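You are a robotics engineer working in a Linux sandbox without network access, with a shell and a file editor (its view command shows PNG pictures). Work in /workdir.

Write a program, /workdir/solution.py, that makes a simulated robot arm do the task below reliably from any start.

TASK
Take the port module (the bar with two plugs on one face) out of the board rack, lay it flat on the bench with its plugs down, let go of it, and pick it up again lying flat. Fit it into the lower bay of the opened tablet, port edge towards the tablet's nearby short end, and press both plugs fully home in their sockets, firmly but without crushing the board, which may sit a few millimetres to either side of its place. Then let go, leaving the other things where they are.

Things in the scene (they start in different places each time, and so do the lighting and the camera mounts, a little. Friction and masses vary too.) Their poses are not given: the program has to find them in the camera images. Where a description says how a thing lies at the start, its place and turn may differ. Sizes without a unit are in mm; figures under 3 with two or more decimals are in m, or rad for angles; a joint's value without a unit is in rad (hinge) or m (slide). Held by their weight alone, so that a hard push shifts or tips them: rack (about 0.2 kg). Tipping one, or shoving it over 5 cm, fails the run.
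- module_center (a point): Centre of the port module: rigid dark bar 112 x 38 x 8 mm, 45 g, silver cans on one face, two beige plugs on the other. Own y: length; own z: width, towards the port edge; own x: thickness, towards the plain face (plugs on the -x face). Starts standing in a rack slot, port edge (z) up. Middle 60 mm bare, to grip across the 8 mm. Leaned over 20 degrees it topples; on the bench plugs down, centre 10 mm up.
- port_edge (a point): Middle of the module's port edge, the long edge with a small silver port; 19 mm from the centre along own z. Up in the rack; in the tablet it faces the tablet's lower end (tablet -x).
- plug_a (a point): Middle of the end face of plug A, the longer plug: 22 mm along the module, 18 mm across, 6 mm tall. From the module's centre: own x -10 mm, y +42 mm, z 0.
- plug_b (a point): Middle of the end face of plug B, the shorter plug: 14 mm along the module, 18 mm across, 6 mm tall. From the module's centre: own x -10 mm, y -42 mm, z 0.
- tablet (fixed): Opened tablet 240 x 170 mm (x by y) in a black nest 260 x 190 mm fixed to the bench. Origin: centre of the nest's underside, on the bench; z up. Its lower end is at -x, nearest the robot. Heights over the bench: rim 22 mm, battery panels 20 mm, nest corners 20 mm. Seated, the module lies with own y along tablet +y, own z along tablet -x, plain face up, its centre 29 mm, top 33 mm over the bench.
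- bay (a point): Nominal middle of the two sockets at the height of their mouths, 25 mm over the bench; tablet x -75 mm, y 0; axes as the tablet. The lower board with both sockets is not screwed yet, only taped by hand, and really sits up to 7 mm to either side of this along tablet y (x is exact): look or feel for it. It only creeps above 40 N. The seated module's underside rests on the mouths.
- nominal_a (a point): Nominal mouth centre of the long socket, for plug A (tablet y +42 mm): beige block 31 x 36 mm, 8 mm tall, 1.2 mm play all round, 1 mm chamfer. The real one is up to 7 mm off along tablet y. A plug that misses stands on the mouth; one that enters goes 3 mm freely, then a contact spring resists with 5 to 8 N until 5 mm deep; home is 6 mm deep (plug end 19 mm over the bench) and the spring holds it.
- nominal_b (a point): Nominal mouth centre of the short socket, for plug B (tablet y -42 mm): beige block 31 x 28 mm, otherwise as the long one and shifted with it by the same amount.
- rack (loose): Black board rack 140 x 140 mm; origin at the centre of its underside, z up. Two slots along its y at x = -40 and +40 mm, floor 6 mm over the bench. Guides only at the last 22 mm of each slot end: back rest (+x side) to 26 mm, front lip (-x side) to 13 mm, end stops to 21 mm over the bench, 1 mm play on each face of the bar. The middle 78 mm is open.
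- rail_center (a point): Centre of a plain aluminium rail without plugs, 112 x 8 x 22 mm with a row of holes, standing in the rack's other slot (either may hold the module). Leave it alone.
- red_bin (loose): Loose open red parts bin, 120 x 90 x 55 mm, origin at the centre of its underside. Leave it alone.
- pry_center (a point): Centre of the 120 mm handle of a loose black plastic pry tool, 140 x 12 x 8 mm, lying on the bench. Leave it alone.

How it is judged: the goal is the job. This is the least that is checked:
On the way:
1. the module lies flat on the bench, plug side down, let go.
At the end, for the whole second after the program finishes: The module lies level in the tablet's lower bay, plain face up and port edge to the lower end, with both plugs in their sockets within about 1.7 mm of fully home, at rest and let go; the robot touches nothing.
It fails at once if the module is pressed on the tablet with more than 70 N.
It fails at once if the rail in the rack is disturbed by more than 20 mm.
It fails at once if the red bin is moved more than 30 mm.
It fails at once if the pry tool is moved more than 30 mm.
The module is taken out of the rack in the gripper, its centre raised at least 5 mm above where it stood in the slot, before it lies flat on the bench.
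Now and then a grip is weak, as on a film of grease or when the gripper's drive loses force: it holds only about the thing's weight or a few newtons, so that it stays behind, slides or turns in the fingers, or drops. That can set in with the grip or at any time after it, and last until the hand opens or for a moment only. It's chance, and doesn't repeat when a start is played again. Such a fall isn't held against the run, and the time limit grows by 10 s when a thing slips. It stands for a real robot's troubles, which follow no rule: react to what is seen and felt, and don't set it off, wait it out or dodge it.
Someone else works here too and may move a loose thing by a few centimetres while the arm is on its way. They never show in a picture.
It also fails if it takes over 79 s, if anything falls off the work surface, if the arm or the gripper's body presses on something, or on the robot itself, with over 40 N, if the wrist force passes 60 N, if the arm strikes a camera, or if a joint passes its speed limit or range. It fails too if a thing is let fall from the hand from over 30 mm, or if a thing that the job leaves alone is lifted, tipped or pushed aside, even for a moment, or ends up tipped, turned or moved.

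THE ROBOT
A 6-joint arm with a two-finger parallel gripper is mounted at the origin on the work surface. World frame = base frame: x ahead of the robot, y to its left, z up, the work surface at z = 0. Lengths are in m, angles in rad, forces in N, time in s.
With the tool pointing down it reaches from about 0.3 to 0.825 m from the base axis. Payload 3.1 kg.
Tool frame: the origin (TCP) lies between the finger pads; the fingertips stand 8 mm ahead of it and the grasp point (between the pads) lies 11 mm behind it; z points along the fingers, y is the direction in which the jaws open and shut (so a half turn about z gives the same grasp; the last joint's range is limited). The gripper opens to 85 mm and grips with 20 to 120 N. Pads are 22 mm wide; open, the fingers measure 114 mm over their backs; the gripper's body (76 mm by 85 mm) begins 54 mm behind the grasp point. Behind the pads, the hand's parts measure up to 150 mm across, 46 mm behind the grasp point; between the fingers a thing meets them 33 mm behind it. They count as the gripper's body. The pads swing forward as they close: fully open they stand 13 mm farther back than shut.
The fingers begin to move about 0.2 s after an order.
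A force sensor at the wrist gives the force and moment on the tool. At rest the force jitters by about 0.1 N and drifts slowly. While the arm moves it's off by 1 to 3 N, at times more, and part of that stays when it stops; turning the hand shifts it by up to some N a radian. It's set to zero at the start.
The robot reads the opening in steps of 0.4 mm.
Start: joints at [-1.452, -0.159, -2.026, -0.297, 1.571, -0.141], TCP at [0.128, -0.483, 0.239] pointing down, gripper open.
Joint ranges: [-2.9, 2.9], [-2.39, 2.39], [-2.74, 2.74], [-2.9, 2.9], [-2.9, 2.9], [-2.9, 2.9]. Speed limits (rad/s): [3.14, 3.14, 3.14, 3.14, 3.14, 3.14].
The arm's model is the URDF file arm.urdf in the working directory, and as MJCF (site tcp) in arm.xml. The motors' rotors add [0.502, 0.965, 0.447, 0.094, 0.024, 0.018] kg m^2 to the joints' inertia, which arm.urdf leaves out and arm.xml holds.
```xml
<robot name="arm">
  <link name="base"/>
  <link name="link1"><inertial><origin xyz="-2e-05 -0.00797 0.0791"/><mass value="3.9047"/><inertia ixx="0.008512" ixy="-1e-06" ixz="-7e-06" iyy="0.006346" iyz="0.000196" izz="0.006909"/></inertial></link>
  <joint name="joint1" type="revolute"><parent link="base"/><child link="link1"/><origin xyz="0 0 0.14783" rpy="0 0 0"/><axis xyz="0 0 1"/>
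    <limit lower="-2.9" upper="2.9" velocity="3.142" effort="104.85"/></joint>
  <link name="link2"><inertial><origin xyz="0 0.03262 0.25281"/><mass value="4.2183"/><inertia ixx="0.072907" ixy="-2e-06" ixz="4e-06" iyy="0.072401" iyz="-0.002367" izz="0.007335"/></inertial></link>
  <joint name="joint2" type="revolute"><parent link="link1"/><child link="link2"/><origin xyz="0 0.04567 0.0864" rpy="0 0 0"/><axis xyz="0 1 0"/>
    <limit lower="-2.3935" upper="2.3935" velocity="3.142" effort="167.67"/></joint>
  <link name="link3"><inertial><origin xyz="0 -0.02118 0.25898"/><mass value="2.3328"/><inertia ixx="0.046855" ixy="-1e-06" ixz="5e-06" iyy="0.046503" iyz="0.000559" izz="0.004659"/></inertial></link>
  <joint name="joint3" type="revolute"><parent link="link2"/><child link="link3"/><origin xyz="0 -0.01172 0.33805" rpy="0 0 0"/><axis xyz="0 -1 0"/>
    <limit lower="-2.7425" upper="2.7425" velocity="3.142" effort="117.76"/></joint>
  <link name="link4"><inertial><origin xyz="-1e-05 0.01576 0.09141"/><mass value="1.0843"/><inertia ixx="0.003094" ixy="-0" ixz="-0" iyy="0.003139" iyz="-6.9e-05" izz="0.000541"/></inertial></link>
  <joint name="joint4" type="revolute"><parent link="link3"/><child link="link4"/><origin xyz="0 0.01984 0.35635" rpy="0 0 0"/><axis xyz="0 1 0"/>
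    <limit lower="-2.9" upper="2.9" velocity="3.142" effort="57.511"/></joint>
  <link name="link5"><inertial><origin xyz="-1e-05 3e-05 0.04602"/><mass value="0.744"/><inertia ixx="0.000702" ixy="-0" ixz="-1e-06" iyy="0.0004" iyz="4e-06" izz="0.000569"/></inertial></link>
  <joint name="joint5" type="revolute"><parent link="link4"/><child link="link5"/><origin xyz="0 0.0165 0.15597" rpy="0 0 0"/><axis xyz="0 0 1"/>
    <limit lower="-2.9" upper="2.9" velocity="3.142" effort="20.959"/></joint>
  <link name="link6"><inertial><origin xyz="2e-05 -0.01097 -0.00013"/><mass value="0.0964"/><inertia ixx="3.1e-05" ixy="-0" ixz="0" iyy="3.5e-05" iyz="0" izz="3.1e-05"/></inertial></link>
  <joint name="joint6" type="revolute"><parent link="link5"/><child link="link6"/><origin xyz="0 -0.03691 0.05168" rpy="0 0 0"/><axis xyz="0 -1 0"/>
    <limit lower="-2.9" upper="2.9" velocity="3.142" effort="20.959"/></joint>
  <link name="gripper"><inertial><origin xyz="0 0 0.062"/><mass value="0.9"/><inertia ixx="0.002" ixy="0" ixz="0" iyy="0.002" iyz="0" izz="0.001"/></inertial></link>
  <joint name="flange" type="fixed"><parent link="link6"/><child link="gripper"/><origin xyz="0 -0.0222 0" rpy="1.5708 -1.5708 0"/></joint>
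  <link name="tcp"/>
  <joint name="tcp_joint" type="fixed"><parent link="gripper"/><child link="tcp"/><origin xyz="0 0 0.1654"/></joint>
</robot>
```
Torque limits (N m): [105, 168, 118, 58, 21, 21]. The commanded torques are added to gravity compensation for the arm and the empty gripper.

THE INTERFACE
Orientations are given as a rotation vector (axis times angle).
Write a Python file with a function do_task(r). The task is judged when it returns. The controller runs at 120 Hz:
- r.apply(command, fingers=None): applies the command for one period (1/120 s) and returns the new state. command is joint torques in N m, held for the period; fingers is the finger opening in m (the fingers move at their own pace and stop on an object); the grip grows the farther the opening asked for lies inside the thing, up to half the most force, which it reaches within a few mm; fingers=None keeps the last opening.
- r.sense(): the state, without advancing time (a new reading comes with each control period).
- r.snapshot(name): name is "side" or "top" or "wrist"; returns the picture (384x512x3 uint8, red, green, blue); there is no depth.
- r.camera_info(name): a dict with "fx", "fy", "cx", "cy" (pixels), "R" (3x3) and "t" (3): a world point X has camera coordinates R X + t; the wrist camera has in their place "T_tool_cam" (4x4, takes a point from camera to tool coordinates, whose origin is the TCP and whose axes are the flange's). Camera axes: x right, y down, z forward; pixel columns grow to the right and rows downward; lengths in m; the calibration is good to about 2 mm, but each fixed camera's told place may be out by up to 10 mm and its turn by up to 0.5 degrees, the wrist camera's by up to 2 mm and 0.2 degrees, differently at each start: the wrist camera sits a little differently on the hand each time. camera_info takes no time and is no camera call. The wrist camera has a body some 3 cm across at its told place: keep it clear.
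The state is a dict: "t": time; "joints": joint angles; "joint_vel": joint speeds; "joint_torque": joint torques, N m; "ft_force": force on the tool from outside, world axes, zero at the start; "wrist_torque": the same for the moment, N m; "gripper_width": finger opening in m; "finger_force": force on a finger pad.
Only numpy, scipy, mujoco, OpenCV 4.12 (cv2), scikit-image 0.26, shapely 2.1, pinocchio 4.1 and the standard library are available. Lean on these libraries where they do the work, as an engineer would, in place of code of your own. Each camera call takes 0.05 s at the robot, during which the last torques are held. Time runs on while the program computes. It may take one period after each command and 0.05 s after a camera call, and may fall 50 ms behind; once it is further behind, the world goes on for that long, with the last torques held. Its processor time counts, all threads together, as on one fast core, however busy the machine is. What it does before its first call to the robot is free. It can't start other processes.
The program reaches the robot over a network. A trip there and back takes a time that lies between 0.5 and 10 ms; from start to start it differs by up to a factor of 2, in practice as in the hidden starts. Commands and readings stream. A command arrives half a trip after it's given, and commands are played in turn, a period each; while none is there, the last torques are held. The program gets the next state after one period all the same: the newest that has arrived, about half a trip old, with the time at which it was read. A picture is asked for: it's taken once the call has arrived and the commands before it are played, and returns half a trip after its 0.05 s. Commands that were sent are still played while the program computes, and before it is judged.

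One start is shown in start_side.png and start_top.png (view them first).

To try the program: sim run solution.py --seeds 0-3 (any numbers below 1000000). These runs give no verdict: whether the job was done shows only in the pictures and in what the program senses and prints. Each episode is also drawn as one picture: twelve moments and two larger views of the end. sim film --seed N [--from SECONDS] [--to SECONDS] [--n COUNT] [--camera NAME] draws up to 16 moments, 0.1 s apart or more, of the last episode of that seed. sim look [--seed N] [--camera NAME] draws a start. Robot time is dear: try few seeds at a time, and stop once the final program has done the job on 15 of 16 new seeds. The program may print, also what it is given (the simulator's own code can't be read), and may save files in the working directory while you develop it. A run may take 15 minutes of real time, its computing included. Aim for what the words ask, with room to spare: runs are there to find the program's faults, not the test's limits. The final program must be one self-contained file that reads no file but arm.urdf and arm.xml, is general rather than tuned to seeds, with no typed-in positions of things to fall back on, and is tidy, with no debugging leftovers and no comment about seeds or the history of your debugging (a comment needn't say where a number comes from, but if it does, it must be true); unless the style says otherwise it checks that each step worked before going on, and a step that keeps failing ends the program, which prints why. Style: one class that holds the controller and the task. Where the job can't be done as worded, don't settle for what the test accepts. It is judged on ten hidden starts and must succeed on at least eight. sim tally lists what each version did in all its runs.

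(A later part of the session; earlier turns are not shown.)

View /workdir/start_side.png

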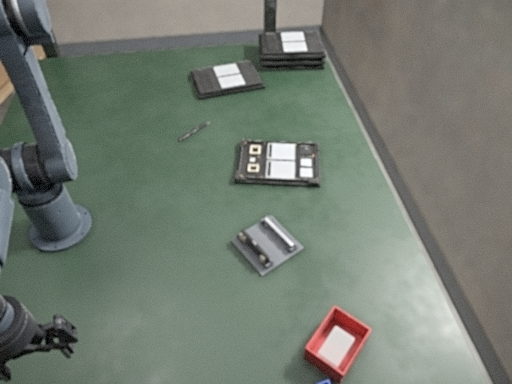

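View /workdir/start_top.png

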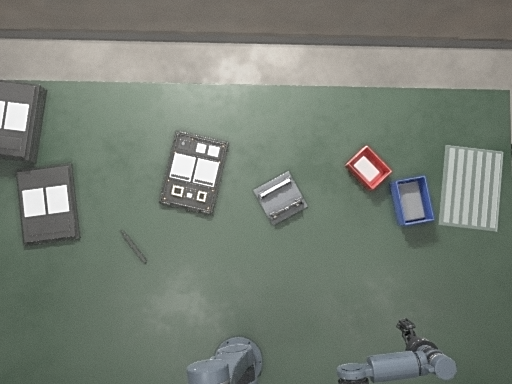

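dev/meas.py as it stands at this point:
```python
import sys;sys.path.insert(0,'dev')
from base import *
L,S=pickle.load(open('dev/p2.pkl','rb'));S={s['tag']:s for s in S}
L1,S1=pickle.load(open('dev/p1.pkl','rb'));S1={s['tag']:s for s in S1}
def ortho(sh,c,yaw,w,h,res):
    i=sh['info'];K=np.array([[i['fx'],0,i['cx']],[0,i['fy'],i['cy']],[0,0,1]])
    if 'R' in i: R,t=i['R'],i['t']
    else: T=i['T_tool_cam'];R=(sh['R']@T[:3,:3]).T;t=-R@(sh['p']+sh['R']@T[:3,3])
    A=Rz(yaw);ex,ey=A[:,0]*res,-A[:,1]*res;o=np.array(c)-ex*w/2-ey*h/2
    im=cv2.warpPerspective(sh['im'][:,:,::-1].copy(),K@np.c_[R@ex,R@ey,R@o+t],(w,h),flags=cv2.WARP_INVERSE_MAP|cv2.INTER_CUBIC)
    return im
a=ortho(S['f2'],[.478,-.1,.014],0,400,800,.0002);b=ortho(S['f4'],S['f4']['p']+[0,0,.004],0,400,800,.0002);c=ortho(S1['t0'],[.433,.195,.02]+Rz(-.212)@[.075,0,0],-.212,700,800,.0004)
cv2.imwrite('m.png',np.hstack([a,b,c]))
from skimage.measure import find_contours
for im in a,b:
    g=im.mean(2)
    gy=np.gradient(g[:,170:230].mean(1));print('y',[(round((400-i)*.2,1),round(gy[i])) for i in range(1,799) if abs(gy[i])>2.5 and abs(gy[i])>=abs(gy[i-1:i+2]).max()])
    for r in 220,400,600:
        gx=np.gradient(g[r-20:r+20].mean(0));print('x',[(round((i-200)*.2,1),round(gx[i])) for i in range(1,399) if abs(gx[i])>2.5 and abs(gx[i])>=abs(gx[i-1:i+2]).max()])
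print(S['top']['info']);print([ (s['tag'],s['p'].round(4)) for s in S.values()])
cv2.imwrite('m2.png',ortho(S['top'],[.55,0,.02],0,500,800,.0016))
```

```bash
cd /workdir; cat > solution.py <<'E'
"""Take the port module out of the rack, lay it flat, pick it up again and seat it in the tablet.

The top camera gives a coarse map of the bench.  The wrist camera measures the sockets, the
module, and the module in the hand; its mounting error drops out between the first and the last.
The task is a loop: see how the module lies, do the step that this calls for, and look again.
Poses are 4x4 matrices, lengths are in m except in the tables marked mm.
"""
import itertools
from types import SimpleNamespace

import cv2
import mujoco
import numpy as np
from scipy.interpolate import CubicSpline
from scipy.optimize import least_squares
from scipy.spatial.transform import Rotation

MM = 1e-3
DT = 1 / 120

# Joint servo; the gains are per unit of inertia.  The drives have backlash, angles are read on
# the link side and speeds on the motor side, so both sides are damped.
KP = np.array([280.0, 440, 440, 700, 700, 700])
KI = np.array([1500.0, 5000, 5000, 10000, 4000, 7000])
KD_MOTOR = np.array([12.0, 18, 18, 40, 36, 20])
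KD_LINK = np.array([22.0, 22, 22, 12, 10, 20])
FRICTION = np.array([3.6, 5.0, 5.5, 2.6, 0.75, 0.85])
FRICTION_PER_LOAD = np.array([0, 0.15, 0.08, 0, 0, 0])
FRICTION_PULL = np.array([6.0, 3, 3, 6, 7, 7])
JOINT_SPEED = 2.1
JOINT_MARGIN = 0.04

# Heights of the module's centre over the bench.
Z_IN_RACK, Z_ON_EDGE, Z_FLAT, Z_PLUGS_UP = 0.025, 0.019, 0.010, 0.0045
Z_SEATED, Z_ON_MOUTHS = 0.029, 0.035
Z_CARRY_UPRIGHT, Z_CARRY_FLAT = 0.060, 0.047
Z_MOUTH = 0.025

THICKNESS, WIDTH = 0.008, 0.038
FINGERTIP = 0.008
LEAN = np.radians(36)
PRESS_FORCE = 27.0
MAX_TRIES = 4

# Picture channels: brightness, beige against grey or green, green against grey.
GREY, WARM, GREEN = range(3)
CHANNEL_MIX = np.array([[1 / 3, 1 / 3, 1 / 3], [2.0, 0, -2.0], [-1.5, 3.0, -1.5]], np.float32)

# Marks are boxes that are brighter than their surroundings in one channel: centre and size in
# the thing's own axes (mm), and the channel.
CANS = [((4.4, 37, 0), (0, 34, 28), GREY), ((4.4, -38, 0), (0, 26, 28), GREY)]
PLUGS = [((-7, 42, 0), (6, 22, 18), WARM), ((-7, -42, 0), (6, 14, 18), WARM)]
PORT = [((0, 0, 19.3), (5, 11, 0), GREY)]
SOCKETS = [((0, 42, 0), (31, 36, 0), GREY), ((0, -42, 0), (31, 28, 0), GREY)]

# Sketches show a thing from above, as rectangles painted in turn: centre and size (mm), and the
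# value of each channel.  The first rectangle is the background.
BENCH, DARK, WHITE, BEIGE = (110, 0, 55), (75, 5, 0), (220, 0, 0), (200, 80, 10)
RACK_GREY = (135, -10, 0)
TABLET_SKETCH = [((0, 0), (290, 220), BENCH), ((0, 0), (254, 184), DARK),
                 ((7, 41), (86, 74), WHITE), ((7, -41), (86, 74), WHITE),
                 ((85, -6), (32, 31), WHITE), ((85, -50), (35, 37), WHITE),
                 ((-75, 42), (31, 36), BEIGE), ((-75, 42), (20, 24), DARK),
                 ((-75, -42), (31, 28), BEIGE), ((-75, -42), (20, 16), DARK)]
RACK_SKETCH = [((0, 0), (176, 176), BENCH), ((0, 0), (140, 140), RACK_GREY),
               ((-40, 0), (9, 112), WHITE), ((40, 0), (10, 112), DARK)]
SOCKET_SKETCH = [((0, 0), (50, 136), DARK),
                 ((0, 42), (31, 36), BEIGE), ((0, 42), (20, 24), DARK),
                 ((0, -42), (31, 28), BEIGE), ((0, -42), (20, 16), DARK)]
UPRIGHT_SKETCH = [((0, 0), (32, 124), (110, 0, 0)), ((0, 0), (8, 112), DARK), ((0, 0), (5, 11), WHITE),
                  ((-7, 42), (6, 22), BEIGE), ((-7, -42), (6, 14), BEIGE)]
FLAT_SKETCH = [((0, 0), (40, 114), DARK), ((0, 37), (28, 34), WHITE), ((0, -38), (28, 26), WHITE)]
PLUGS_UP_SKETCH = [((0, 0), (40, 114), DARK), ((0, 42), (18, 22), BEIGE), ((0, -42), (18, 14), BEIGE)]


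def pose(position=(0, 0, 0), turn=(0, 0, 0)):
    result = np.eye(4)
    result[:3, :3] = Rotation.from_rotvec(turn).as_matrix()
    result[:3, 3] = position
    return result


def level(position, heading):
    return pose(position, (0, 0, heading))


def at_height(frame, z):
    result = frame.copy()
    result[2, 3] = z
    return result


def raised(frame, dz):
    return pose((0, 0, dz)) @ frame


def heading_of(frame):
    """Turn about the vertical, read from the frame's y axis."""
    return np.arctan2(-frame[0, 1], frame[1, 1])


def transform(frame, points):
    return np.asarray(points) @ frame[:3, :3].T + frame[:3, 3]


def angle_between(a, b):
    return Rotation.from_matrix(a[:3, :3].T @ b[:3, :3]).magnitude()


def plug_offset(a, b):
    """How far the plugs of module pose a are from those of b, seen from above."""
    ends = np.array([[-10, 42, 0], [-10, -42, 0]]) * MM
    return np.linalg.norm((transform(a, ends) - transform(b, ends))[:, :2], axis=1).max()


HALF_TURN = pose(turn=(0, 0, np.pi))
TOOL_DOWN = pose(turn=(np.pi, 0, 0))

# The ways the module can lie: its attitude, the heights to look for it at, its marks, its sketch
# and how far over the centre that is drawn, and how much a fit may move it along and about its axes.
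UPRIGHT = SimpleNamespace(
    attitude=pose(), rests=(Z_IN_RACK, Z_ON_EDGE), heights=(Z_IN_RACK,), marks=PLUGS + PORT,
    sketch=UPRIGHT_SKETCH, sketch_z=0.012, freedom=(0.02, 0.02, 0.005, 0.05, 0.01, 0.2),
    grasp=level((0, 0, 0.012), np.pi / 2) @ TOOL_DOWN, width=THICKNESS, opening=0.040, hover=0.032)
FLAT = SimpleNamespace(
    attitude=pose(turn=(0, -np.pi / 2, 0)), rests=(Z_FLAT,), heights=(Z_FLAT, 0.022, 0.034), marks=CANS,
    sketch=FLAT_SKETCH, sketch_z=0.004, freedom=(0.01, 0.02, 0.02, 0.2, 0.03, 0.1),
    grasp=pose(turn=(0, np.pi / 2, 0)) @ level((0, 0, 0), -np.pi / 2) @ TOOL_DOWN,
    width=WIDTH, opening=0.060, hover=0.030)
PLUGS_UP = SimpleNamespace(
    attitude=pose(turn=(0, np.pi / 2, 0)), rests=(Z_PLUGS_UP,), heights=(Z_PLUGS_UP,), marks=PLUGS,
    sketch=PLUGS_UP_SKETCH, sketch_z=0.010, freedom=(0.01, 0.02, 0.02, 0.2, 0.01, 0.05))


def project(view, points):
    image_points = np.asarray(points) @ view.P[:, :3].T + view.P[:, 3]
    return image_points[..., :2] / image_points[..., 2:]


def from_above(view, frame, half_size, step):
    """The picture laid onto the frame's xy plane: columns run along x, rows along y."""
    counts = (2 * np.asarray(half_size) / step).astype(int) + 1
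    grid = np.array([[step, 0, -half_size[0]], [0, step, -half_size[1]], [0, 0, 0], [0, 0, 1]])
    return cv2.warpPerspective(view.image, view.P @ frame @ grid, tuple(counts.tolist()),
                               flags=cv2.WARP_INVERSE_MAP | cv2.INTER_LINEAR, borderMode=cv2.BORDER_REPLICATE)


def match_sketch(view, sketch, centre, radius, step, headings, count=1):
    """The best level poses of a sketch near centre, as (score, pose), best first."""
    size = np.array(sketch[0][1])
    canvas = np.zeros((size[1], size[0], 3), np.float32)
    for middle, extent, colour in sketch:
        low = np.round(size / 2 + middle - np.array(extent) / 2).astype(int)
        canvas[low[1]:low[1] + extent[1], low[0]:low[0] + extent[0]] = colour
    shape = np.round(size * MM / step).astype(int)
    template = cv2.resize(canvas, tuple(shape.tolist()), interpolation=cv2.INTER_AREA)
    half_size = radius + (shape - 1) * step / 2
    found = []
    for heading in headings:
        frame = level(centre, heading)
        scores = cv2.matchTemplate(from_above(view, frame, half_size, step), template, cv2.TM_CCOEFF_NORMED)
        _, score, _, corner = cv2.minMaxLoc(scores)
        found.append((score, frame @ pose((*(np.array(corner) * step - radius), 0))))
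    best = []
    for score, frame in sorted(found, key=lambda item: -item[0]):
        if all(np.linalg.norm((frame - other)[:3, 3]) > 0.01 or angle_between(frame, other) > 0.3
               for _, other in best):
            best.append((score, frame))
            if len(best) == count:
                break
    return best


def outline(marks, eye):
    """Points on the marks' silhouettes from eye, with edge direction, outward direction and channel."""
    rows = []
    axes = np.eye(3)
    for centre, size, channel in marks:
        centre, half = np.array(centre) * MM, np.array(size) * MM / 2
        for along, si, sj in itertools.product(np.flatnonzero(half), (-1, 1), (-1, 1)):
            i, j = (along + 1) % 3, (along + 2) % 3
            offset = si * half[i] * axes[i] + sj * half[j] * axes[j]
            sight = eye - centre - offset
            if (si * sight[i] > 0) != (sj * sight[j] > 0):
                for s in np.linspace(-1, 1, max(2, int(half[along] / MM))) * (half[along] - 1.2 * MM):
                    rows.append((centre + offset + s * axes[along], axes[along], offset, channel))
    return [np.array(column) for column in zip(*rows)]


def fit_marks(view, start, marks, freedom, reaches=(8, 4, 2.5, 2)):
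    """Refine a pose on the edges of its marks.  Returns it and the share of the edges that agree."""
    freedom = np.array(freedom)
    change = np.zeros(6)

    def moved(x):
        return start @ pose(x[:3] * freedom[:3], x[3:] * freedom[3:])

    for reach in reaches:
        frame = moved(change)
        points, along, outward, channel = outline(marks, transform(np.linalg.inv(frame), view.eye))
        pixels = project(view, transform(frame, points))
        normal = (project(view, transform(frame, points + MM * along)) - pixels)[:, ::-1] * (1, -1)
        normal /= np.linalg.norm(normal, axis=1, keepdims=True)
        inward = project(view, transform(frame, points - outward)) - pixels
        normal *= np.sign((normal * inward).sum(1, keepdims=True))

        offsets = np.arange(-reach - 1, reach + 1.1, 0.25)
        samples = (pixels[:, None] + offsets[:, None] * normal[:, None]).astype(np.float32)
        index = np.arange(len(points))
        profile = cv2.remap(view.image, samples, None, cv2.INTER_CUBIC, borderMode=cv2.BORDER_REPLICATE)
        profile = profile[index, :, channel]
        rise, offsets = profile[:, 8:] - profile[:, :-8], offsets[4:-4]
        peak = (rise * np.exp(-0.25 * (offsets / reach) ** 2 * (reach > 2))).argmax(1)
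        seen = (rise[index, peak] > 12) & (np.abs(offsets[peak]) < reach)
        if seen.sum() < 12:
            return start, 0.0
        edges = pixels + offsets[peak, None] * normal

        def misfit(x):
            return ((project(view, transform(moved(x), points)) - edges) * normal).sum(1)[seen]

        change = least_squares(lambda x: np.r_[misfit(x), 0.5 * x], change, loss="soft_l1",
                               f_scale=reach / 5, max_nfev=8).x
    return moved(change), (np.abs(misfit(change)) < 1.0).sum() / len(points)


class ModuleFitter:
    """The arm's controller and the task."""

    def __init__(self, robot):
        cv2.setNumThreads(1)
        self.model = mujoco.MjModel.from_xml_path("arm.xml")
        self.data = mujoco.MjData(self.model)
        self.robot = robot
        self.state = robot.sense()
        self.reference = np.array(self.state["joints"])
        self.link_speed = np.zeros(6)
        self.integral = np.zeros(6)
        self.force = np.zeros(3)
        self.opening = 0.085
        self.held_width = None      # the opening to expect while the module is held
        self.lost_at = None         # where the hand was when it lost the module
        self.mount = np.array(robot.camera_info("wrist")["T_tool_cam"])
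        self.seat = None            # the module's pose when it is home
        self.bench = None           # clearance maps of the bench

    def say(self, text):
        print(f"{self.state['t']:5.1f} s  {text}")

    # Kinematics and control

    def forward(self, joints):
        self.data.qpos[:] = joints
        mujoco.mj_kinematics(self.model, self.data)
        frame = np.eye(4)
        frame[:3, :3], frame[:3, 3] = self.data.site_xmat[0].reshape(3, 3), self.data.site_xpos[0]
        return frame

    def tool(self):
        return self.forward(self.state["joints"])

    def inverse(self, target, seed=None):
        """Joint angles for a tool pose, or None if it is out of reach."""
        if seed is None:
            azimuth = np.arctan2(target[1, 3], target[0, 3])
            roll = np.angle(np.exp(1j * (azimuth - np.arctan2(target[1, 0], target[0, 0]))))
            seed = (azimuth, 0.3, -2.0, -0.73, np.pi / 2, roll)
        joints = np.array(seed)
        jacobian = np.zeros((6, 6))
        for _ in range(50):
            frame = self.forward(joints)
            error = np.r_[(target - frame)[:3, 3], cv2.Rodrigues(target[:3, :3] @ frame[:3, :3].T)[0].ravel()]
            if np.abs(error).max() < 2e-5:
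                return joints if np.all(np.abs(joints) < self.model.jnt_range[:, 1] - JOINT_MARGIN) else None
            mujoco.mj_comPos(self.model, self.data)
            mujoco.mj_jacSite(self.model, self.data, jacobian[:3], jacobian[3:], 0)
            step = np.linalg.solve(jacobian.T @ jacobian + 1e-6 * np.eye(6), jacobian.T @ error)
            joints += step / max(1.0, np.abs(step).max() / 0.3)
        return None

    def easier_of(self, targets):
        """The reachable tool pose that needs the least turn of the last joint."""
        solved = [(self.inverse(target), target) for target in targets]
        turns = [(abs(q[5] - self.reference[5]) + 10 * (abs(q[5]) > 2.6), target)
                 for q, target in solved if q is not None]
        if not turns:
            raise RuntimeError(f"{targets[0][:3, 3].round(3)} is out of reach")
        return min(turns, key=lambda item: item[0])[1]

    def tick(self, joints, speed=np.zeros(6), acceleration=np.zeros(6)):
        """One control period."""
        model, data, before = self.model, self.data, self.state
        data.qpos[:], data.qvel[:] = before["joints"], 0
        mujoco.mj_forward(model, data)
        gravity = data.qfrc_bias.copy()
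        data.qvel[:] = speed
        mujoco.mj_forward(model, data)
        mass = np.zeros((6, 6))
        mujoco.mj_fullM(model, data, mass)
        inertia = 1 / np.diag(np.linalg.inv(mass))
        friction = FRICTION + FRICTION_PER_LOAD * np.abs(gravity)

        error = joints - before["joints"]
        self.integral += inertia * KI * (error - np.clip(error, -2e-4, 2e-4)) * DT
        self.integral = np.clip(self.integral, -friction, friction)
        feedback = KP * error + KD_MOTOR * (speed - before["joint_vel"]) + KD_LINK * (speed - self.link_speed)
        torque = (mass @ acceleration + data.qfrc_bias - gravity + inertia * feedback + self.integral
                  + friction * np.tanh((speed + FRICTION_PULL * error) / 0.008))

        self.reference = joints
        self.state = self.robot.apply(torque, self.opening)
        elapsed = self.state["t"] - before["t"]
        if elapsed > DT / 2:
            self.link_speed = (self.state["joints"] - before["joints"]) / elapsed
        self.force += 0.35 * (self.state["ft_force"] - self.force)
        if self.held_width and abs(self.state["gripper_width"] - self.held_width) > 0.004:
            self.held_width, self.lost_at = None, self.tool()

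    def hold(self, seconds, until=lambda: False):
        for _ in range(round(seconds / DT)):
            self.tick(self.reference)
            if until():
                return True
        return False

    def settle(self, tolerance=np.inf, patience=1.0):
        """Wait until the arm is still, and within tolerance of its reference at the module's ends."""
        target = self.forward(self.reference)
        ends = np.array([[0.042, 0, 0], [-0.042, 0, 0]])
        calm = 0

        def steady():
            nonlocal calm
            error = np.linalg.norm((transform(self.tool(), ends) - transform(target, ends))[:, :2], axis=1).max()
            calm = calm + 1 if np.abs(self.link_speed).max() < 0.012 and error < tolerance else 0
            return calm >= 8

        return self.hold(patience, steady)

    def rest(self):
        """Leave the arm to its own friction, which holds it while no commands are sent."""
        self.state = self.robot.apply(np.zeros(6), self.opening)
        self.integral[:] = self.link_speed[:] = 0

    def path_to(self, target):
        """A joint spline over 0..1 that takes the tool straight to target, and the line's length."""
        first, last = self.reference, self.inverse(target)
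        if last is None:
            raise RuntimeError(f"{target[:3, 3].round(3)} is out of reach")
        origin = self.forward(first)[:3, 3]
        shares = np.linspace(0, 1, 7)
        knots = []
        for share in shares:
            seed = first + share * (last - first)
            frame = self.forward(seed)
            frame[:3, 3] = origin + share * (target[:3, 3] - origin)
            frame[:2, 3] *= max(1.0, min(0.39, np.hypot(*origin[:2]), np.hypot(*target[:2, 3]))
                                / np.hypot(*frame[:2, 3]))
            knot = self.inverse(frame, seed)
            knots.append(seed if knot is None else knot)
        return CubicSpline(shares, knots), np.linalg.norm(target[:3, 3] - origin)

    def follow(self, path, progress, stop=lambda: False):
        """Play a path, one value of progress per period.  True if stop() ended it early."""
        self.rest()
        joints = path(progress)
        speeds = np.gradient(joints, DT, axis=0)
        for sample in zip(joints, speeds, np.gradient(speeds, DT, axis=0)):
            self.tick(*sample)
            if stop():
                self.reference = np.array(self.state["joints"])
                self.integral[:] = 0
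                return True
        return False

    def move(self, target):
        """A smooth move through free space."""
        path, length = self.path_to(target)
        travel = np.abs(path(np.linspace(0, 1, 20), 1)).max()
        acceleration = 0.9 if self.held_width else 1.5
        duration = max(0.35, np.sqrt(5.8 * length / acceleration), 1.875 * travel / JOINT_SPEED,
                       np.sqrt(5.8 * travel / 6.0))
        x = np.linspace(0, 1, round(duration / DT))
        self.follow(path, 10 * x ** 3 - 15 * x ** 4 + 6 * x ** 5)

    def feel(self, target, speed, limit):
        """Move slowly down to target.  Stops and returns True if the force rises by limit."""
        self.settle()
        zero = self.force.copy()
        path, length = self.path_to(target)
        steps = max(2, round(length / speed / DT))
        progress = np.cumsum(np.convolve(np.ones(steps), np.hanning(16)))
        return self.follow(path, progress / progress[-1],
                           lambda: self.force[2] - zero[2] > limit
                           or np.linalg.norm(self.force - zero) > limit + 12)

    def set_fingers(self, opening):
        self.opening, self.held_width = opening, None
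        self.hold(1.0, lambda: abs(self.state["gripper_width"] - opening) < 0.0015)

    def grip(self, width):
        """Close on a thing of this width.  True if it is there and firmly held."""
        self.opening, self.lost_at = max(0.0, width - 0.010), None
        firm = self.hold(0.9, lambda: self.state["finger_force"] > 15)
        self.hold(0.12)
        if firm and abs(self.state["gripper_width"] - width) < 0.003:
            self.held_width = width
        return self.held_width is not None

    # Seeing

    def picture(self, name):
        """A picture with its projection matrix, taken with the arm at rest."""
        info = self.robot.camera_info(name)
        for _ in range(3):
            self.settle()
            self.rest()
            tool = self.tool()
            image = self.robot.snapshot(name)
            self.state = self.robot.sense()
            if name != "wrist" or np.linalg.norm((self.tool() - tool)[:3, 3]) < 0.25 * MM:
                break
        if name == "wrist":
            extrinsic = np.linalg.inv(tool @ self.mount)[:3]
        else:
            extrinsic = np.c_[info["R"], info["t"]]
        intrinsic = np.array([[info["fx"], 0, info["cx"]], [0, info["fy"], info["cy"]], [0, 0, 1]])
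        channels = cv2.GaussianBlur(cv2.transform(image.astype(np.float32), CHANNEL_MIX), (0, 0), 0.7)
        return SimpleNamespace(image=channels, P=intrinsic @ extrinsic, tool=tool,
                               eye=-extrinsic[:, :3].T @ extrinsic[:, 3])

    def look_at(self, point, heading, distance):
        """A wrist picture from above point, the fingers' plane across the heading's y axis."""
        ahead = self.mount[0, 3] - 0.22 * distance
        back = pose((-ahead, 0, -distance - self.mount[2, 3]))
        self.move(self.easier_of([level(point, heading + side) @ TOOL_DOWN @ back
                                  for side in (-np.pi / 2, np.pi / 2)]))
        return self.picture("wrist")

    def survey(self):
        """Coarse poses of the tablet and the rack from the top camera; maps the free bench too."""
        view = self.picture("top")
        headings = np.radians(np.arange(0, 360, 8))
        things = []
        for name, sketch, z in (("tablet", TABLET_SKETCH, 0.02), ("rack", RACK_SKETCH, 0.012)):
            score, frame = match_sketch(view, sketch, (0.5, 0, z), 0.42, 6 * MM, headings)[0]
            score, frame = match_sketch(view, sketch, frame[:3, 3], 0.02, 2 * MM,
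                                        heading_of(frame) + np.radians(np.arange(-8, 9, 2)))[0]
            if score < 0.3:
                raise RuntimeError(f"the top camera does not show the {name}")
            things.append(frame)
        tablet, rack = things

        step, half = 4 * MM, np.array([0.4, 0.7])
        image = from_above(view, pose((0.5, 0, 0)), half, step)
        grid = np.stack(np.meshgrid(*(np.arange(n) * step for n in image.shape[1::-1])), -1) + (0.5, 0) - half
        sharp = cv2.GaussianBlur(image, (0, 0), 0.8) - cv2.GaussianBlur(image, (0, 0), 2.5)
        busy = np.linalg.norm(sharp, axis=2) > 14
        self.bench = SimpleNamespace(grid=grid, step=step, tablet=tablet, rack=rack)
        busy &= (self.gap_to(tablet, (0.13, 0.095), grid) > 0.02) & (self.gap_to(rack, (0.07, 0.07), grid) > 0.02)
        self.bench.clearance = step * cv2.distanceTransform((~busy).astype(np.uint8), cv2.DIST_L2, 5)
        return tablet, rack

    @staticmethod
    def gap_to(frame, half_size, points):
        """Distance of bench points from a rectangle."""
        local = (points - frame[:2, 3]) @ frame[:2, :2]
        return np.linalg.norm(np.maximum(np.abs(local) - half_size, 0), axis=-1)

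    def free_spot(self, origin, lean_side):
        """A clear place to lay the module, on a short and clear way from origin to the bay.

        The hand will lean over the bench on the left of it (lean_side 1) or on the right (-1).
        """
        bench = self.bench

        def to_clutter(points):
            cells = np.round((points - bench.grid[0, 0]) / bench.step).astype(int)
            cells = np.clip(cells, 0, np.array(bench.clearance.shape[::-1]) - 1)
            return bench.clearance[cells[..., 1], cells[..., 0]]

        def to_rack(points):
            return self.gap_to(bench.rack, (0.07, 0.07), points)

        def room(points):
            """Loose things may be moved meanwhile, so they get a wider berth than the tablet."""
            return np.minimum.reduce([to_clutter(points) - 0.03, to_rack(points) - 0.02,
                                      self.gap_to(bench.tablet, (0.13, 0.095), points)])

        spots = bench.grid[::3, ::3].reshape(-1, 2)
        radius = np.linalg.norm(spots, axis=1)
        spots = spots[(radius > 0.41) & (radius < 0.72)]
        outward = spots / np.linalg.norm(spots, axis=1, keepdims=True)
        leanward = lean_side * outward[:, ::-1] * (-1, 1)
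        clear = np.minimum.reduce([room(spots + 0.035 * outward), room(spots - 0.035 * outward),
                                   room(spots + 0.10 * leanward) + 0.01]) > 0.06
        if not clear.any():
            raise RuntimeError("there is no free place on the bench")
        spots = spots[clear]
        shares = np.linspace(0, 1, 12)[:, None, None]
        way_in, way_out = (spots + shares * (end[:2] - spots) for end in (origin, self.seat[:3, 3]))
        cost = (np.linalg.norm(spots - origin[:2], axis=1) + np.linalg.norm(spots - self.seat[:2, 3], axis=1)
                + 20 * np.maximum(0.10 - to_clutter(np.r_[way_in, way_out]), 0).mean(0)
                + 5 * np.maximum(0.06 - to_rack(way_out), 0).mean(0))
        return spots[cost.argmin()]

    def measure_sockets(self, tablet):
        """Find the real sockets; their known height also corrects the wrist camera's height."""
        bay = at_height(tablet @ pose((-0.075, 0, 0)), Z_MOUTH)
        self.opening = 0.085
        previous = None
        for attempt in range(MAX_TRIES + 1):
            view = self.look_at(bay[:3, 3], heading_of(bay), 0.19 + 0.015 * attempt)
            headings = heading_of(bay) + np.radians(np.arange(-12, 13, 2))
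            _, start = match_sketch(view, SOCKET_SKETCH, bay[:3, 3], 0.04, 1.5 * MM, headings)[0]
            found, support = fit_marks(view, start, SOCKETS, (0.02, 0.02, 0.01, 1e-4, 1e-4, 0.2))
            if support < 0.6 or abs(found[2, 3] - Z_MOUTH) > 0.006:
                continue
            previous, bay = bay, at_height(found, Z_MOUTH)
            if np.linalg.norm((bay - previous)[:2, 3]) < 0.012:
                self.mount[2, 3] += found[2, 3] - Z_MOUTH
                self.seat = at_height(bay, Z_SEATED) @ FLAT.attitude
                self.say(f"sockets at {bay[:2, 3].round(4)}, edge support {support:.2f}")
                return
        raise RuntimeError("the wrist camera does not show the sockets")

    @staticmethod
    def refit_module(view, way, start):
        """Fit the module's pose, and snap it to a resting pose if it is close to one."""
        found, support = fit_marks(view, start, way.marks, way.freedom)
        rest = min(way.rests, key=lambda z: abs(z - found[2, 3]))
        resting = level((*found[:2, 3], rest), heading_of(found)) @ way.attitude
        if abs(rest - found[2, 3]) < 0.003 and angle_between(found, resting) < 0.07:
            found = resting
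        return found, support

    def spot_module(self, view, centre, radius, expected):
        """Search a picture for the module, lying in any way.  Returns (way, pose) or None."""
        best, best_support = None, 0.6
        guesses = [(way, z) for way in (UPRIGHT, FLAT, PLUGS_UP) for z in way.heights]
        for way, z in sorted(guesses, key=lambda guess: (guess[0] is not expected, abs(guess[1] - centre[2]))):
            for score, frame in match_sketch(view, way.sketch, (*centre[:2], z + way.sketch_z), radius, 2 * MM,
                                             np.radians(np.arange(0, 360, 5)), count=3):
                if score > 0.3:
                    found, support = self.refit_module(view, way, at_height(frame, z) @ way.attitude)
                    if support > best_support and 0 < found[2, 3] < 0.06:
                        best, best_support = (way, found), support
            if best_support > 0.75:
                break
        return best

    def find_module(self, expected, guess):
        """Look for the module where it should be, then more widely and from other sides."""
        centre, heading = guess[:3, 3], heading_of(guess)
        for shift, distance, radius in (((0, 0), 0.21, 0.06), ((-0.03, 0), 0.32, 0.13),
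                                        ((0.03, 0.07), 0.30, 0.13), ((0.03, -0.07), 0.30, 0.13)):
            point = centre + (*shift, 0)
            found = self.spot_module(self.look_at(point, heading, distance), point, radius, expected)
            if found:
                return found
            self.opening = 0.085
        raise RuntimeError("the module is nowhere to be seen")

    def measure_in_hand(self, way, grasp):
        """The module's pose in the tool frame, or None if it is no longer held as it was gripped."""
        view = self.picture("wrist")
        expected = view.tool @ np.linalg.inv(grasp)
        if way is UPRIGHT:
            found, support = fit_marks(view, expected, way.marks, (0.003, 0.003, 0.002, 0.02, 1e-4, 1e-4))
            square = support > 0.35
        else:
            found, support = fit_marks(view, expected, way.marks, (0.003, 0.01, 0.003, 0.02, 1e-4, 0.05))
            square = support > 0.6
        shift = np.abs((np.linalg.inv(expected) @ found)[:3, 3])
        if not (self.held_width and square and shift.max() < 0.005 and angle_between(found, expected) < 0.04):
            return None
        return np.linalg.inv(view.tool) @ found

    # Steps of the task.  Each returns the way and the pose in which to expect the module next.

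    def pick(self, way, module):
        """Grip the module and lift it.  Returns its last seen pose and the tool's pose in its frame.

        The latter is None if the module is not in the hand afterwards.
        """
        self.opening = way.opening
        for _ in range(MAX_TRIES):
            grasp = self.easier_of([module @ way.grasp, module @ way.grasp @ HALF_TURN])
            self.move(grasp @ pose((0, 0, -way.hover)))
            seen, support = self.refit_module(self.picture("wrist"), way, module)
            if support < 0.5:
                self.say("the module is not where it was")
                return module, None
            module, moved = seen, plug_offset(seen, module)
            if moved < 0.004:
                break
        grasp = self.easier_of([module @ way.grasp, module @ way.grasp @ HALF_TURN])
        blocked = self.feel(grasp, 0.05, 9.0) and np.linalg.norm((self.tool() - grasp)[:3, 3]) > 0.005
        if blocked or not self.grip(way.width):
            self.say("the way down is blocked" if blocked else "no firm grip")
            self.let_go(way)
            return module, None
        grasp = np.linalg.inv(module) @ self.tool()
        carry = Z_CARRY_UPRIGHT if way is UPRIGHT else Z_CARRY_FLAT
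        self.move(raised(self.tool(), max(carry - module[2, 3], 0.015)))
        if not self.held_width:
            self.say("the module stayed behind")
            self.let_go(way)
            return module, None
        return module, grasp

    def let_go(self, way):
        """Open the hand and draw it clear."""
        self.set_fingers(way.width + 0.016)
        self.move(raised(self.tool(), 0.028))

    def dropped(self, way, grasp):
        self.say("the module slipped out of the hand")
        self.opening = 0.085
        return way, at_height(self.lost_at @ np.linalg.inv(grasp), way.rests[0])

    def lay_flat(self, module):
        """Lift the upright module, stand it on the bench leaning over its plugs, and let it down."""
        module, grasp = self.pick(UPRIGHT, module)
        if grasp is None:
            return UPRIGHT, module
        if abs(module[2, 3] - Z_IN_RACK) < MM:
            slots = [module @ pose((x, 0, 0)) for x in (-0.04, 0.04)]
            self.bench.rack = min(slots, key=lambda slot: np.linalg.norm((slot - self.bench.rack)[:2, 3]))
        sag = 0.0
        if self.measure_in_hand(UPRIGHT, grasp) is None:
            self.say("the module has shifted in the fingers")
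            sag = 0.03
            self.move(raised(self.tool(), sag))

        side = np.sign(grasp[1, 0])
        spot = self.free_spot(module[:3, 3], side)
        foot = level((*spot, 0), np.arctan2(spot[1], spot[0]) - side * np.pi / 2) @ pose((0.019, 0, 0))
        leaning = foot @ pose(turn=(0, -LEAN, 0)) @ pose((THICKNESS / 2, 0, WIDTH / 2)) @ grasp
        for height in (0.036 + sag, 0.006 + sag):
            if self.held_width:
                self.move(raised(leaning, height))
        if not self.held_width:
            return self.dropped(FLAT, grasp)
        self.feel(raised(leaning, -0.004), 0.015, 12.0 if sag else 6.0)

        # The module leans on the lower finger and follows it down as the hand backs away.
        self.set_fingers(0.022)
        self.hold(0.15)
        self.move(pose(-0.032 * foot[:3, 0] + (0, 0, 0.004)) @ self.tool())
        self.move(raised(self.tool(), 0.03))
        self.opening = FLAT.opening
        self.say("laid the module down")
        return FLAT, foot @ pose((-0.021, 0, Z_FLAT)) @ FLAT.attitude

    def put_down(self, grasp):
        """Set the module, held flat but perhaps askew, down on the bench."""
        self.move(raised(self.tool(), 0.025))
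        spot = self.free_spot(self.tool()[:3, 3], 0)
        module = level((*spot, Z_FLAT), heading_of(self.tool() @ np.linalg.inv(grasp))) @ FLAT.attitude
        self.move(at_height(module @ grasp, self.tool()[2, 3]))
        if not self.held_width:
            return self.dropped(FLAT, grasp)
        self.feel(raised(module @ grasp, -0.001), 0.035, 14.0)
        self.let_go(FLAT)
        return FLAT, module

    def fit_in(self, module, laid):
        """Pick the flat module up and push its plugs into the sockets."""
        module, grasp = self.pick(FLAT, module)
        if grasp is None:
            return FLAT, module
        if not laid:
            return self.put_down(grasp)
        in_hand = self.measure_in_hand(FLAT, grasp)
        if in_hand is not None:
            self.move(at_height(self.seat, Z_CARRY_FLAT) @ grasp)
        for offset in ((0, 0), (1.8, 0), (-1.8, 0), (0, 1.8), (0, -1.8)):
            if in_hand is not None:
                in_hand = self.measure_in_hand(FLAT, grasp)
            if not self.held_width:
                return self.dropped(FLAT, grasp)
            if in_hand is None:
                self.say("the module has shifted in the fingers")
                return self.put_down(grasp)
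            home = self.seat @ pose((0, offset[0] * MM, offset[1] * MM)) @ np.linalg.inv(in_hand)
            home = level(home[:3, 3], heading_of(home @ TOOL_DOWN)) @ TOOL_DOWN
            self.move(raised(home, Z_ON_MOUTHS - Z_SEATED + 0.003))
            self.settle(0.5 * MM, 2.0)
            resisted = self.feel(raised(home, -0.004), 0.010, 22.0)
            short = self.tool()[2, 3] - home[2, 3]
            if not resisted or short < 0.004:
                self.say(f"plugs pushed in, {short / MM:.1f} mm short of home")
                self.let_go(FLAT)
                return FLAT, self.seat
            self.say("the plugs stand on the mouths")
            self.move(raised(home, Z_CARRY_FLAT - Z_SEATED - 0.004))
        return self.put_down(grasp)

    def press_home(self, module):
        """Press on the module's middle with shut fingers.  True if it is felt and seen to be home."""
        top = level((*module[:2, 3], Z_SEATED + THICKNESS / 2 + FINGERTIP), heading_of(self.seat))
        home = self.easier_of([top @ level((0, 0, 0), side) @ TOOL_DOWN for side in (-np.pi / 2, np.pi / 2)])
        self.opening = 0.0
        self.move(raised(home, 0.02))
        self.set_fingers(0.0)
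        self.move(raised(home, max(module[2, 3] - Z_SEATED, 0) + 0.004))
        firm = self.feel(raised(home, -0.008), 0.010, PRESS_FORCE)
        short = self.tool()[2, 3] - home[2, 3]
        self.hold(0.1)
        self.move(raised(home, 0.02))
        self.say(f"pressed, {short / MM:.1f} mm short of home")
        self.opening = FLAT.opening
        return firm and abs(short) < 0.0012

    def run(self):
        tablet, rack = self.survey()
        self.measure_sockets(tablet)
        way, module = UPRIGHT, at_height(rack @ pose((0.04, 0, 0)), Z_IN_RACK)
        laid = pressed = False
        tries = dict.fromkeys(("lay the module flat", "fit the module in", "press the module home"), 0)
        while True:
            way, module = self.find_module(way, module)
            if way is PLUGS_UP:
                raise RuntimeError("the module has fallen plugs up and cannot be turned over")
            laid = laid or (way is FLAT and abs(module[2, 3] - Z_FLAT) < MM)
            plug_heights = transform(module, np.array([[0, 42, 0], [0, -42, 0]]) * MM)[:, 2]
            in_sockets = (laid and way is FLAT and plug_offset(module, self.seat) < 0.003
                          and plug_heights.max() < Z_ON_MOUTHS - 0.0015)
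            if in_sockets and pressed and plug_heights.max() < Z_SEATED + 0.0017:
                self.say("the module is seated")
                return
            step = ("lay the module flat" if way is UPRIGHT else
                    "press the module home" if in_sockets else "fit the module in")
            tries[step] += 1
            if tries[step] > MAX_TRIES:
                raise RuntimeError(f"could not {step} in {MAX_TRIES} tries")
            pressed = False
            if way is UPRIGHT:
                way, module = self.lay_flat(module)
            elif in_sockets:
                pressed = self.press_home(module)
            else:
                way, module = self.fit_in(module, laid)


def do_task(r):
    fitter = ModuleFitter(r)
    try:
        fitter.run()
    except RuntimeError as reason:
        fitter.say(f"stopped: {reason}")
    fitter.settle()
    fitter.rest()
E
cat > dev/tail.py <<'E'

# ---- dev harness
import pickle, time as _time, os
_fit=fit_marks; FITS=[]; VIEWS=[]; LOG=[]
def fit_marks(view,start,marks,freedom,**k):
    f,s=_fit(view,start,marks,freedom,**k); FITS.append((len(VIEWS)-1,start,marks,freedom,f,s)); return f,s
class Rec:
    def __init__(s,r): s.r=r; s.last=None
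    def __getattr__(s,n): return getattr(s.r,n)
    def snapshot(s,n): s.last=s.r.snapshot(n); return s.last
class Dev(ModuleFitter):
    def picture(s,name):
        v=super().picture(name); VIEWS.append(dict(im=s.robot.last,P=v.P,eye=v.eye,tool=v.tool,t=s.state['t'],name=name)); return v
    def tick(s,*a):
        super().tick(*a); st=s.state
        LOG.append(np.r_[st['t'],s.reference,st['joints'],st['ft_force'],st['gripper_width'],st['finger_force'],st['wrist_torque']])
        hook(s)
def hook(s): pass
def do_task(r):
    f=Dev(Rec(r))
    try: f.run()
    except RuntimeError as e: f.say(f'stopped: {e}')
    except Exception:
        import traceback; print(traceback.format_exc())
    f.settle(); f.rest()
    tag='%d_%d'%(r.camera_info('top')['fx']*1000%100000,_time.time()%100000)
    print('tag',tag,'supports',[round(float(x[5]),2) for x in FITS])
    pickle.dump(dict(views=VIEWS,fits=FITS,log=np.array(LOG),seat=f.seat,bench=vars(f.bench) if f.bench else None,mount=f.mount),open(f'dev/runs/{tag}.pkl','wb'))
E
mkdir -p dev/runs
cat > dev/go.sh <<'E'
cat solution.py dev/tail.py $2 > dev/run.py; sim run dev/run.py --seeds $1
E
cat > dev/ttop.py <<'E'
import sys,time;sys.path.insert(0,'.')
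from solution import *
import pickle
L,S=pickle.load(open('dev/p2.pkl','rb'));info=S[0]['info']
class R:
    def sense(s): return dict(t=0,joints=np.zeros(6))
    def camera_info(s,n): return info if n=='top' else S[1]['info']
    def snapshot(s,n): return s.im
r=R();f=ModuleFitter(r);f.settle=f.rest=lambda *a:0
out=[]
import solution
_m=match_sketch;sc=[]
def ms(*a,**k):
    x=_m(*a,**k);sc.append(round(x[0][0],2));return x
solution.match_sketch=ms
for i in range(1,41):
    r.im=cv2.imread(f'pics/look_{i}.png')[:,:,::-1].copy();t=time.time();sc.clear()
    tab,rack=f.survey();dt=time.time()-t;f.seat=tab@pose((-.075,0,0));v=f.picture('top');im=r.im[:,:,::-1].copy()
    m=rack@pose((.04,0,0));sp=f.free_spot(m[:3,3],-1)
    g=f.bench.grid[f.bench.clearance==0];p=project(v,np.c_[g,0*g[:,0]]).astype(int);p=p[(p[:,0]<512)&(p[:,1]<384)&(p.min(1)>=0)];im[p[:,1],p[:,0]]=(255,0,255)
    for fr,h in((tab,(.13,.095)),(rack,(.07,.07))):
        cv2.polylines(im,[project(v,transform(fr,np.array([[1,1,0],[1,-1,0],[-1,-1,0],[-1,1,0]])*(*h,0))).astype(np.int32)],True,(0,255,255))
    cv2.polylines(im,[project(v,[m[:3,3],(*sp,0),f.seat[:3,3]]).astype(np.int32)],False,(0,0,255),2)
    print(i,sc,round(dt,2),tab[:2,3].round(2),rack[:2,3].round(2),sp.round(2));out.append(im[80:320,100:420])
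cv2.imwrite('m.png',np.vstack([np.hstack(out[i:i+5]) for i in range(0,30,5)]))
E
python dev/ttop.py
```

View /workdir/m.png

```text
1 [0.84, 0.88, 0.73, 0.72] 0.4 [0.69 0.08] [ 0.65 -0.14] [ 0.47 -0.02]
2 [0.81, 0.86, 0.79, 0.81] 0.37 [0.67 0.16] [ 0.55 -0.09] [0.44 0.15]
3 [0.84, 0.85, 0.72, 0.76] 0.37 [0.63 0.13] [ 0.67 -0.13] [ 0.5  -0.03]
4 [0.84, 0.86, 0.7, 0.68] 0.36 [0.6  0.06] [ 0.54 -0.22] [ 0.41 -0.06]
5 [0.83, 0.87, 0.71, 0.72] 0.38 [0.61 0.16] [ 0.51 -0.16] [ 0.68 -0.02]
6 [0.81, 0.87, 0.62, 0.65] 0.37 [0.57 0.23] [ 0.61 -0.17] [0.5  0.07]
7 [0.86, 0.86, 0.68, 0.69] 0.37 [0.53 0.13] [ 0.62 -0.2 ] [ 0.48 -0.03]
8 [0.84, 0.86, 0.71, 0.73] 0.36 [0.49 0.17] [ 0.56 -0.29] [ 0.48 -0.  ]
9 [0.84, 0.86, 0.78, 0.81] 0.37 [0.6  0.19] [ 0.53 -0.2 ] [0.64 0.03]
10 [0.83, 0.86, 0.68, 0.72] 0.37 [0.61 0.16] [ 0.55 -0.31] [0.53 0.01]
11 [0.83, 0.88, 0.7, 0.71] 0.38 [0.47 0.22] [ 0.52 -0.19] [0.42 0.06]
12 [0.84, 0.86, 0.77, 0.79] 0.38 [0.68 0.12] [ 0.69 -0.12] [ 0.5  -0.04]
13 [0.82, 0.85, 0.82, 0.81] 0.37 [0.65 0.16] [ 0.63 -0.12] [0.46 0.01]
14 [0.88, 0.86, 0.65, 0.7] 0.37 [0.55 0.21] [ 0.71 -0.1 ] [0.54 0.06]
15 [0.83, 0.87, 0.56, 0.57] 0.37 [0.54 0.1 ] [ 0.53 -0.31] [ 0.47 -0.05]
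16 [0.84, 0.86, 0.77, 0.79] 0.35 [0.47 0.16] [ 0.66 -0.19] [ 0.52 -0.03]
17 [0.84, 0.86, 0.78, 0.8] 0.35 [0.66 0.09] [ 0.63 -0.3 ] [ 0.54 -0.06]
18 [0.84, 0.87, 0.68, 0.7] 0.36 [0.59 0.24] [ 0.66 -0.24] [0.57 0.01]
19 [0.82, 0.87, 0.67, 0.7] 0.38 [0.66 0.2 ] [ 0.62 -0.27] [0.58 0.01]
20 [0.84, 0.87, 0.65, 0.68] 0.37 [0.72 0.14] [ 0.59 -0.21] [0.5  0.01]
21 [0.85, 0.85, 0.71, 0.73] 0.38 [0.52 0.09] [ 0.62 -0.14] [ 0.44 -0.06]
22 [0.81, 0.84, 0.69, 0.71] 0.36 [0.49 0.15] [ 0.64 -0.16] [ 0.5  -0.02]
23 [0.83, 0.87, 0.7, 0.7] 0.37 [0.65 0.23] [ 0.7 -0.1] [0.53 0.08]
24 [0.84, 0.85, 0.78, 0.8] 0.37 [0.54 0.2 ] [ 0.61 -0.12] [0.46 0.02]
25 [0.83, 0.86, 0.65, 0.65] 0.37 [0.63 0.16] [ 0.61 -0.3 ] [ 0.59 -0.03]
26 [0.82, 0.85, 0.71, 0.73] 0.36 [0.5  0.14] [ 0.57 -0.22] [ 0.45 -0.03]
27 [0.82, 0.85, 0.71, 0.71] 0.36 [ 0.72 -0.01] [ 0.53 -0.21] [0.5  0.06]
28 [0.85, 0.86, 0.64, 0.66] 0.37 [0.6  0.27] [ 0.5  -0.27] [0.5  0.07]
29 [0.83, 0.86, 0.75, 0.79] 0.38 [0.62 0.02] [ 0.56 -0.29] [ 0.45 -0.12]
30 [0.84, 0.86, 0.68, 0.68] 0.38 [0.56 0.09] [ 0.58 -0.25] [ 0.47 -0.08]
31 [0.84, 0.87, 0.67, 0.69] 0.39 [0.63 0.17] [ 0.66 -0.14] [0.51 0.01]
32 [0.8, 0.82, 0.8, 0.82] 0.38 [0.48 0.25] [ 0.61 -0.2 ] [0.52 0.04]
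33 [0.86, 0.85, 0.77, 0.76] 0.38 [0.56 0.15] [ 0.72 -0.16] [ 0.58 -0.02]
34 [0.84, 0.85, 0.7, 0.74] 0.38 [0.59 0.17] [ 0.5  -0.14] [0.64 0.01]
35 [0.81, 0.85, 0.67, 0.67] 0.36 [0.66 0.13] [ 0.57 -0.35] [ 0.59 -0.06]
36 [0.81, 0.87, 0.68, 0.7] 0.36 [0.53 0.18] [ 0.53 -0.19] [0.65 0.01]
37 [0.85, 0.86, 0.79, 0.81] 0.36 [0.56 0.03] [ 0.52 -0.26] [ 0.69 -0.15]
38 [0.87, 0.87, 0.64, 0.66] 0.35 [0.52 0.05] [ 0.6  -0.19] [ 0.41 -0.11]
39 [0.85, 0.85, 0.63, 0.67] 0.35 [0.53 0.23] [ 0.6  -0.15] [0.46 0.07]
40 [0.83, 0.86, 0.76, 0.78] 0.37 [0.55 0.1 ] [ 0.56 -0.21] [ 0.44 -0.04]
```

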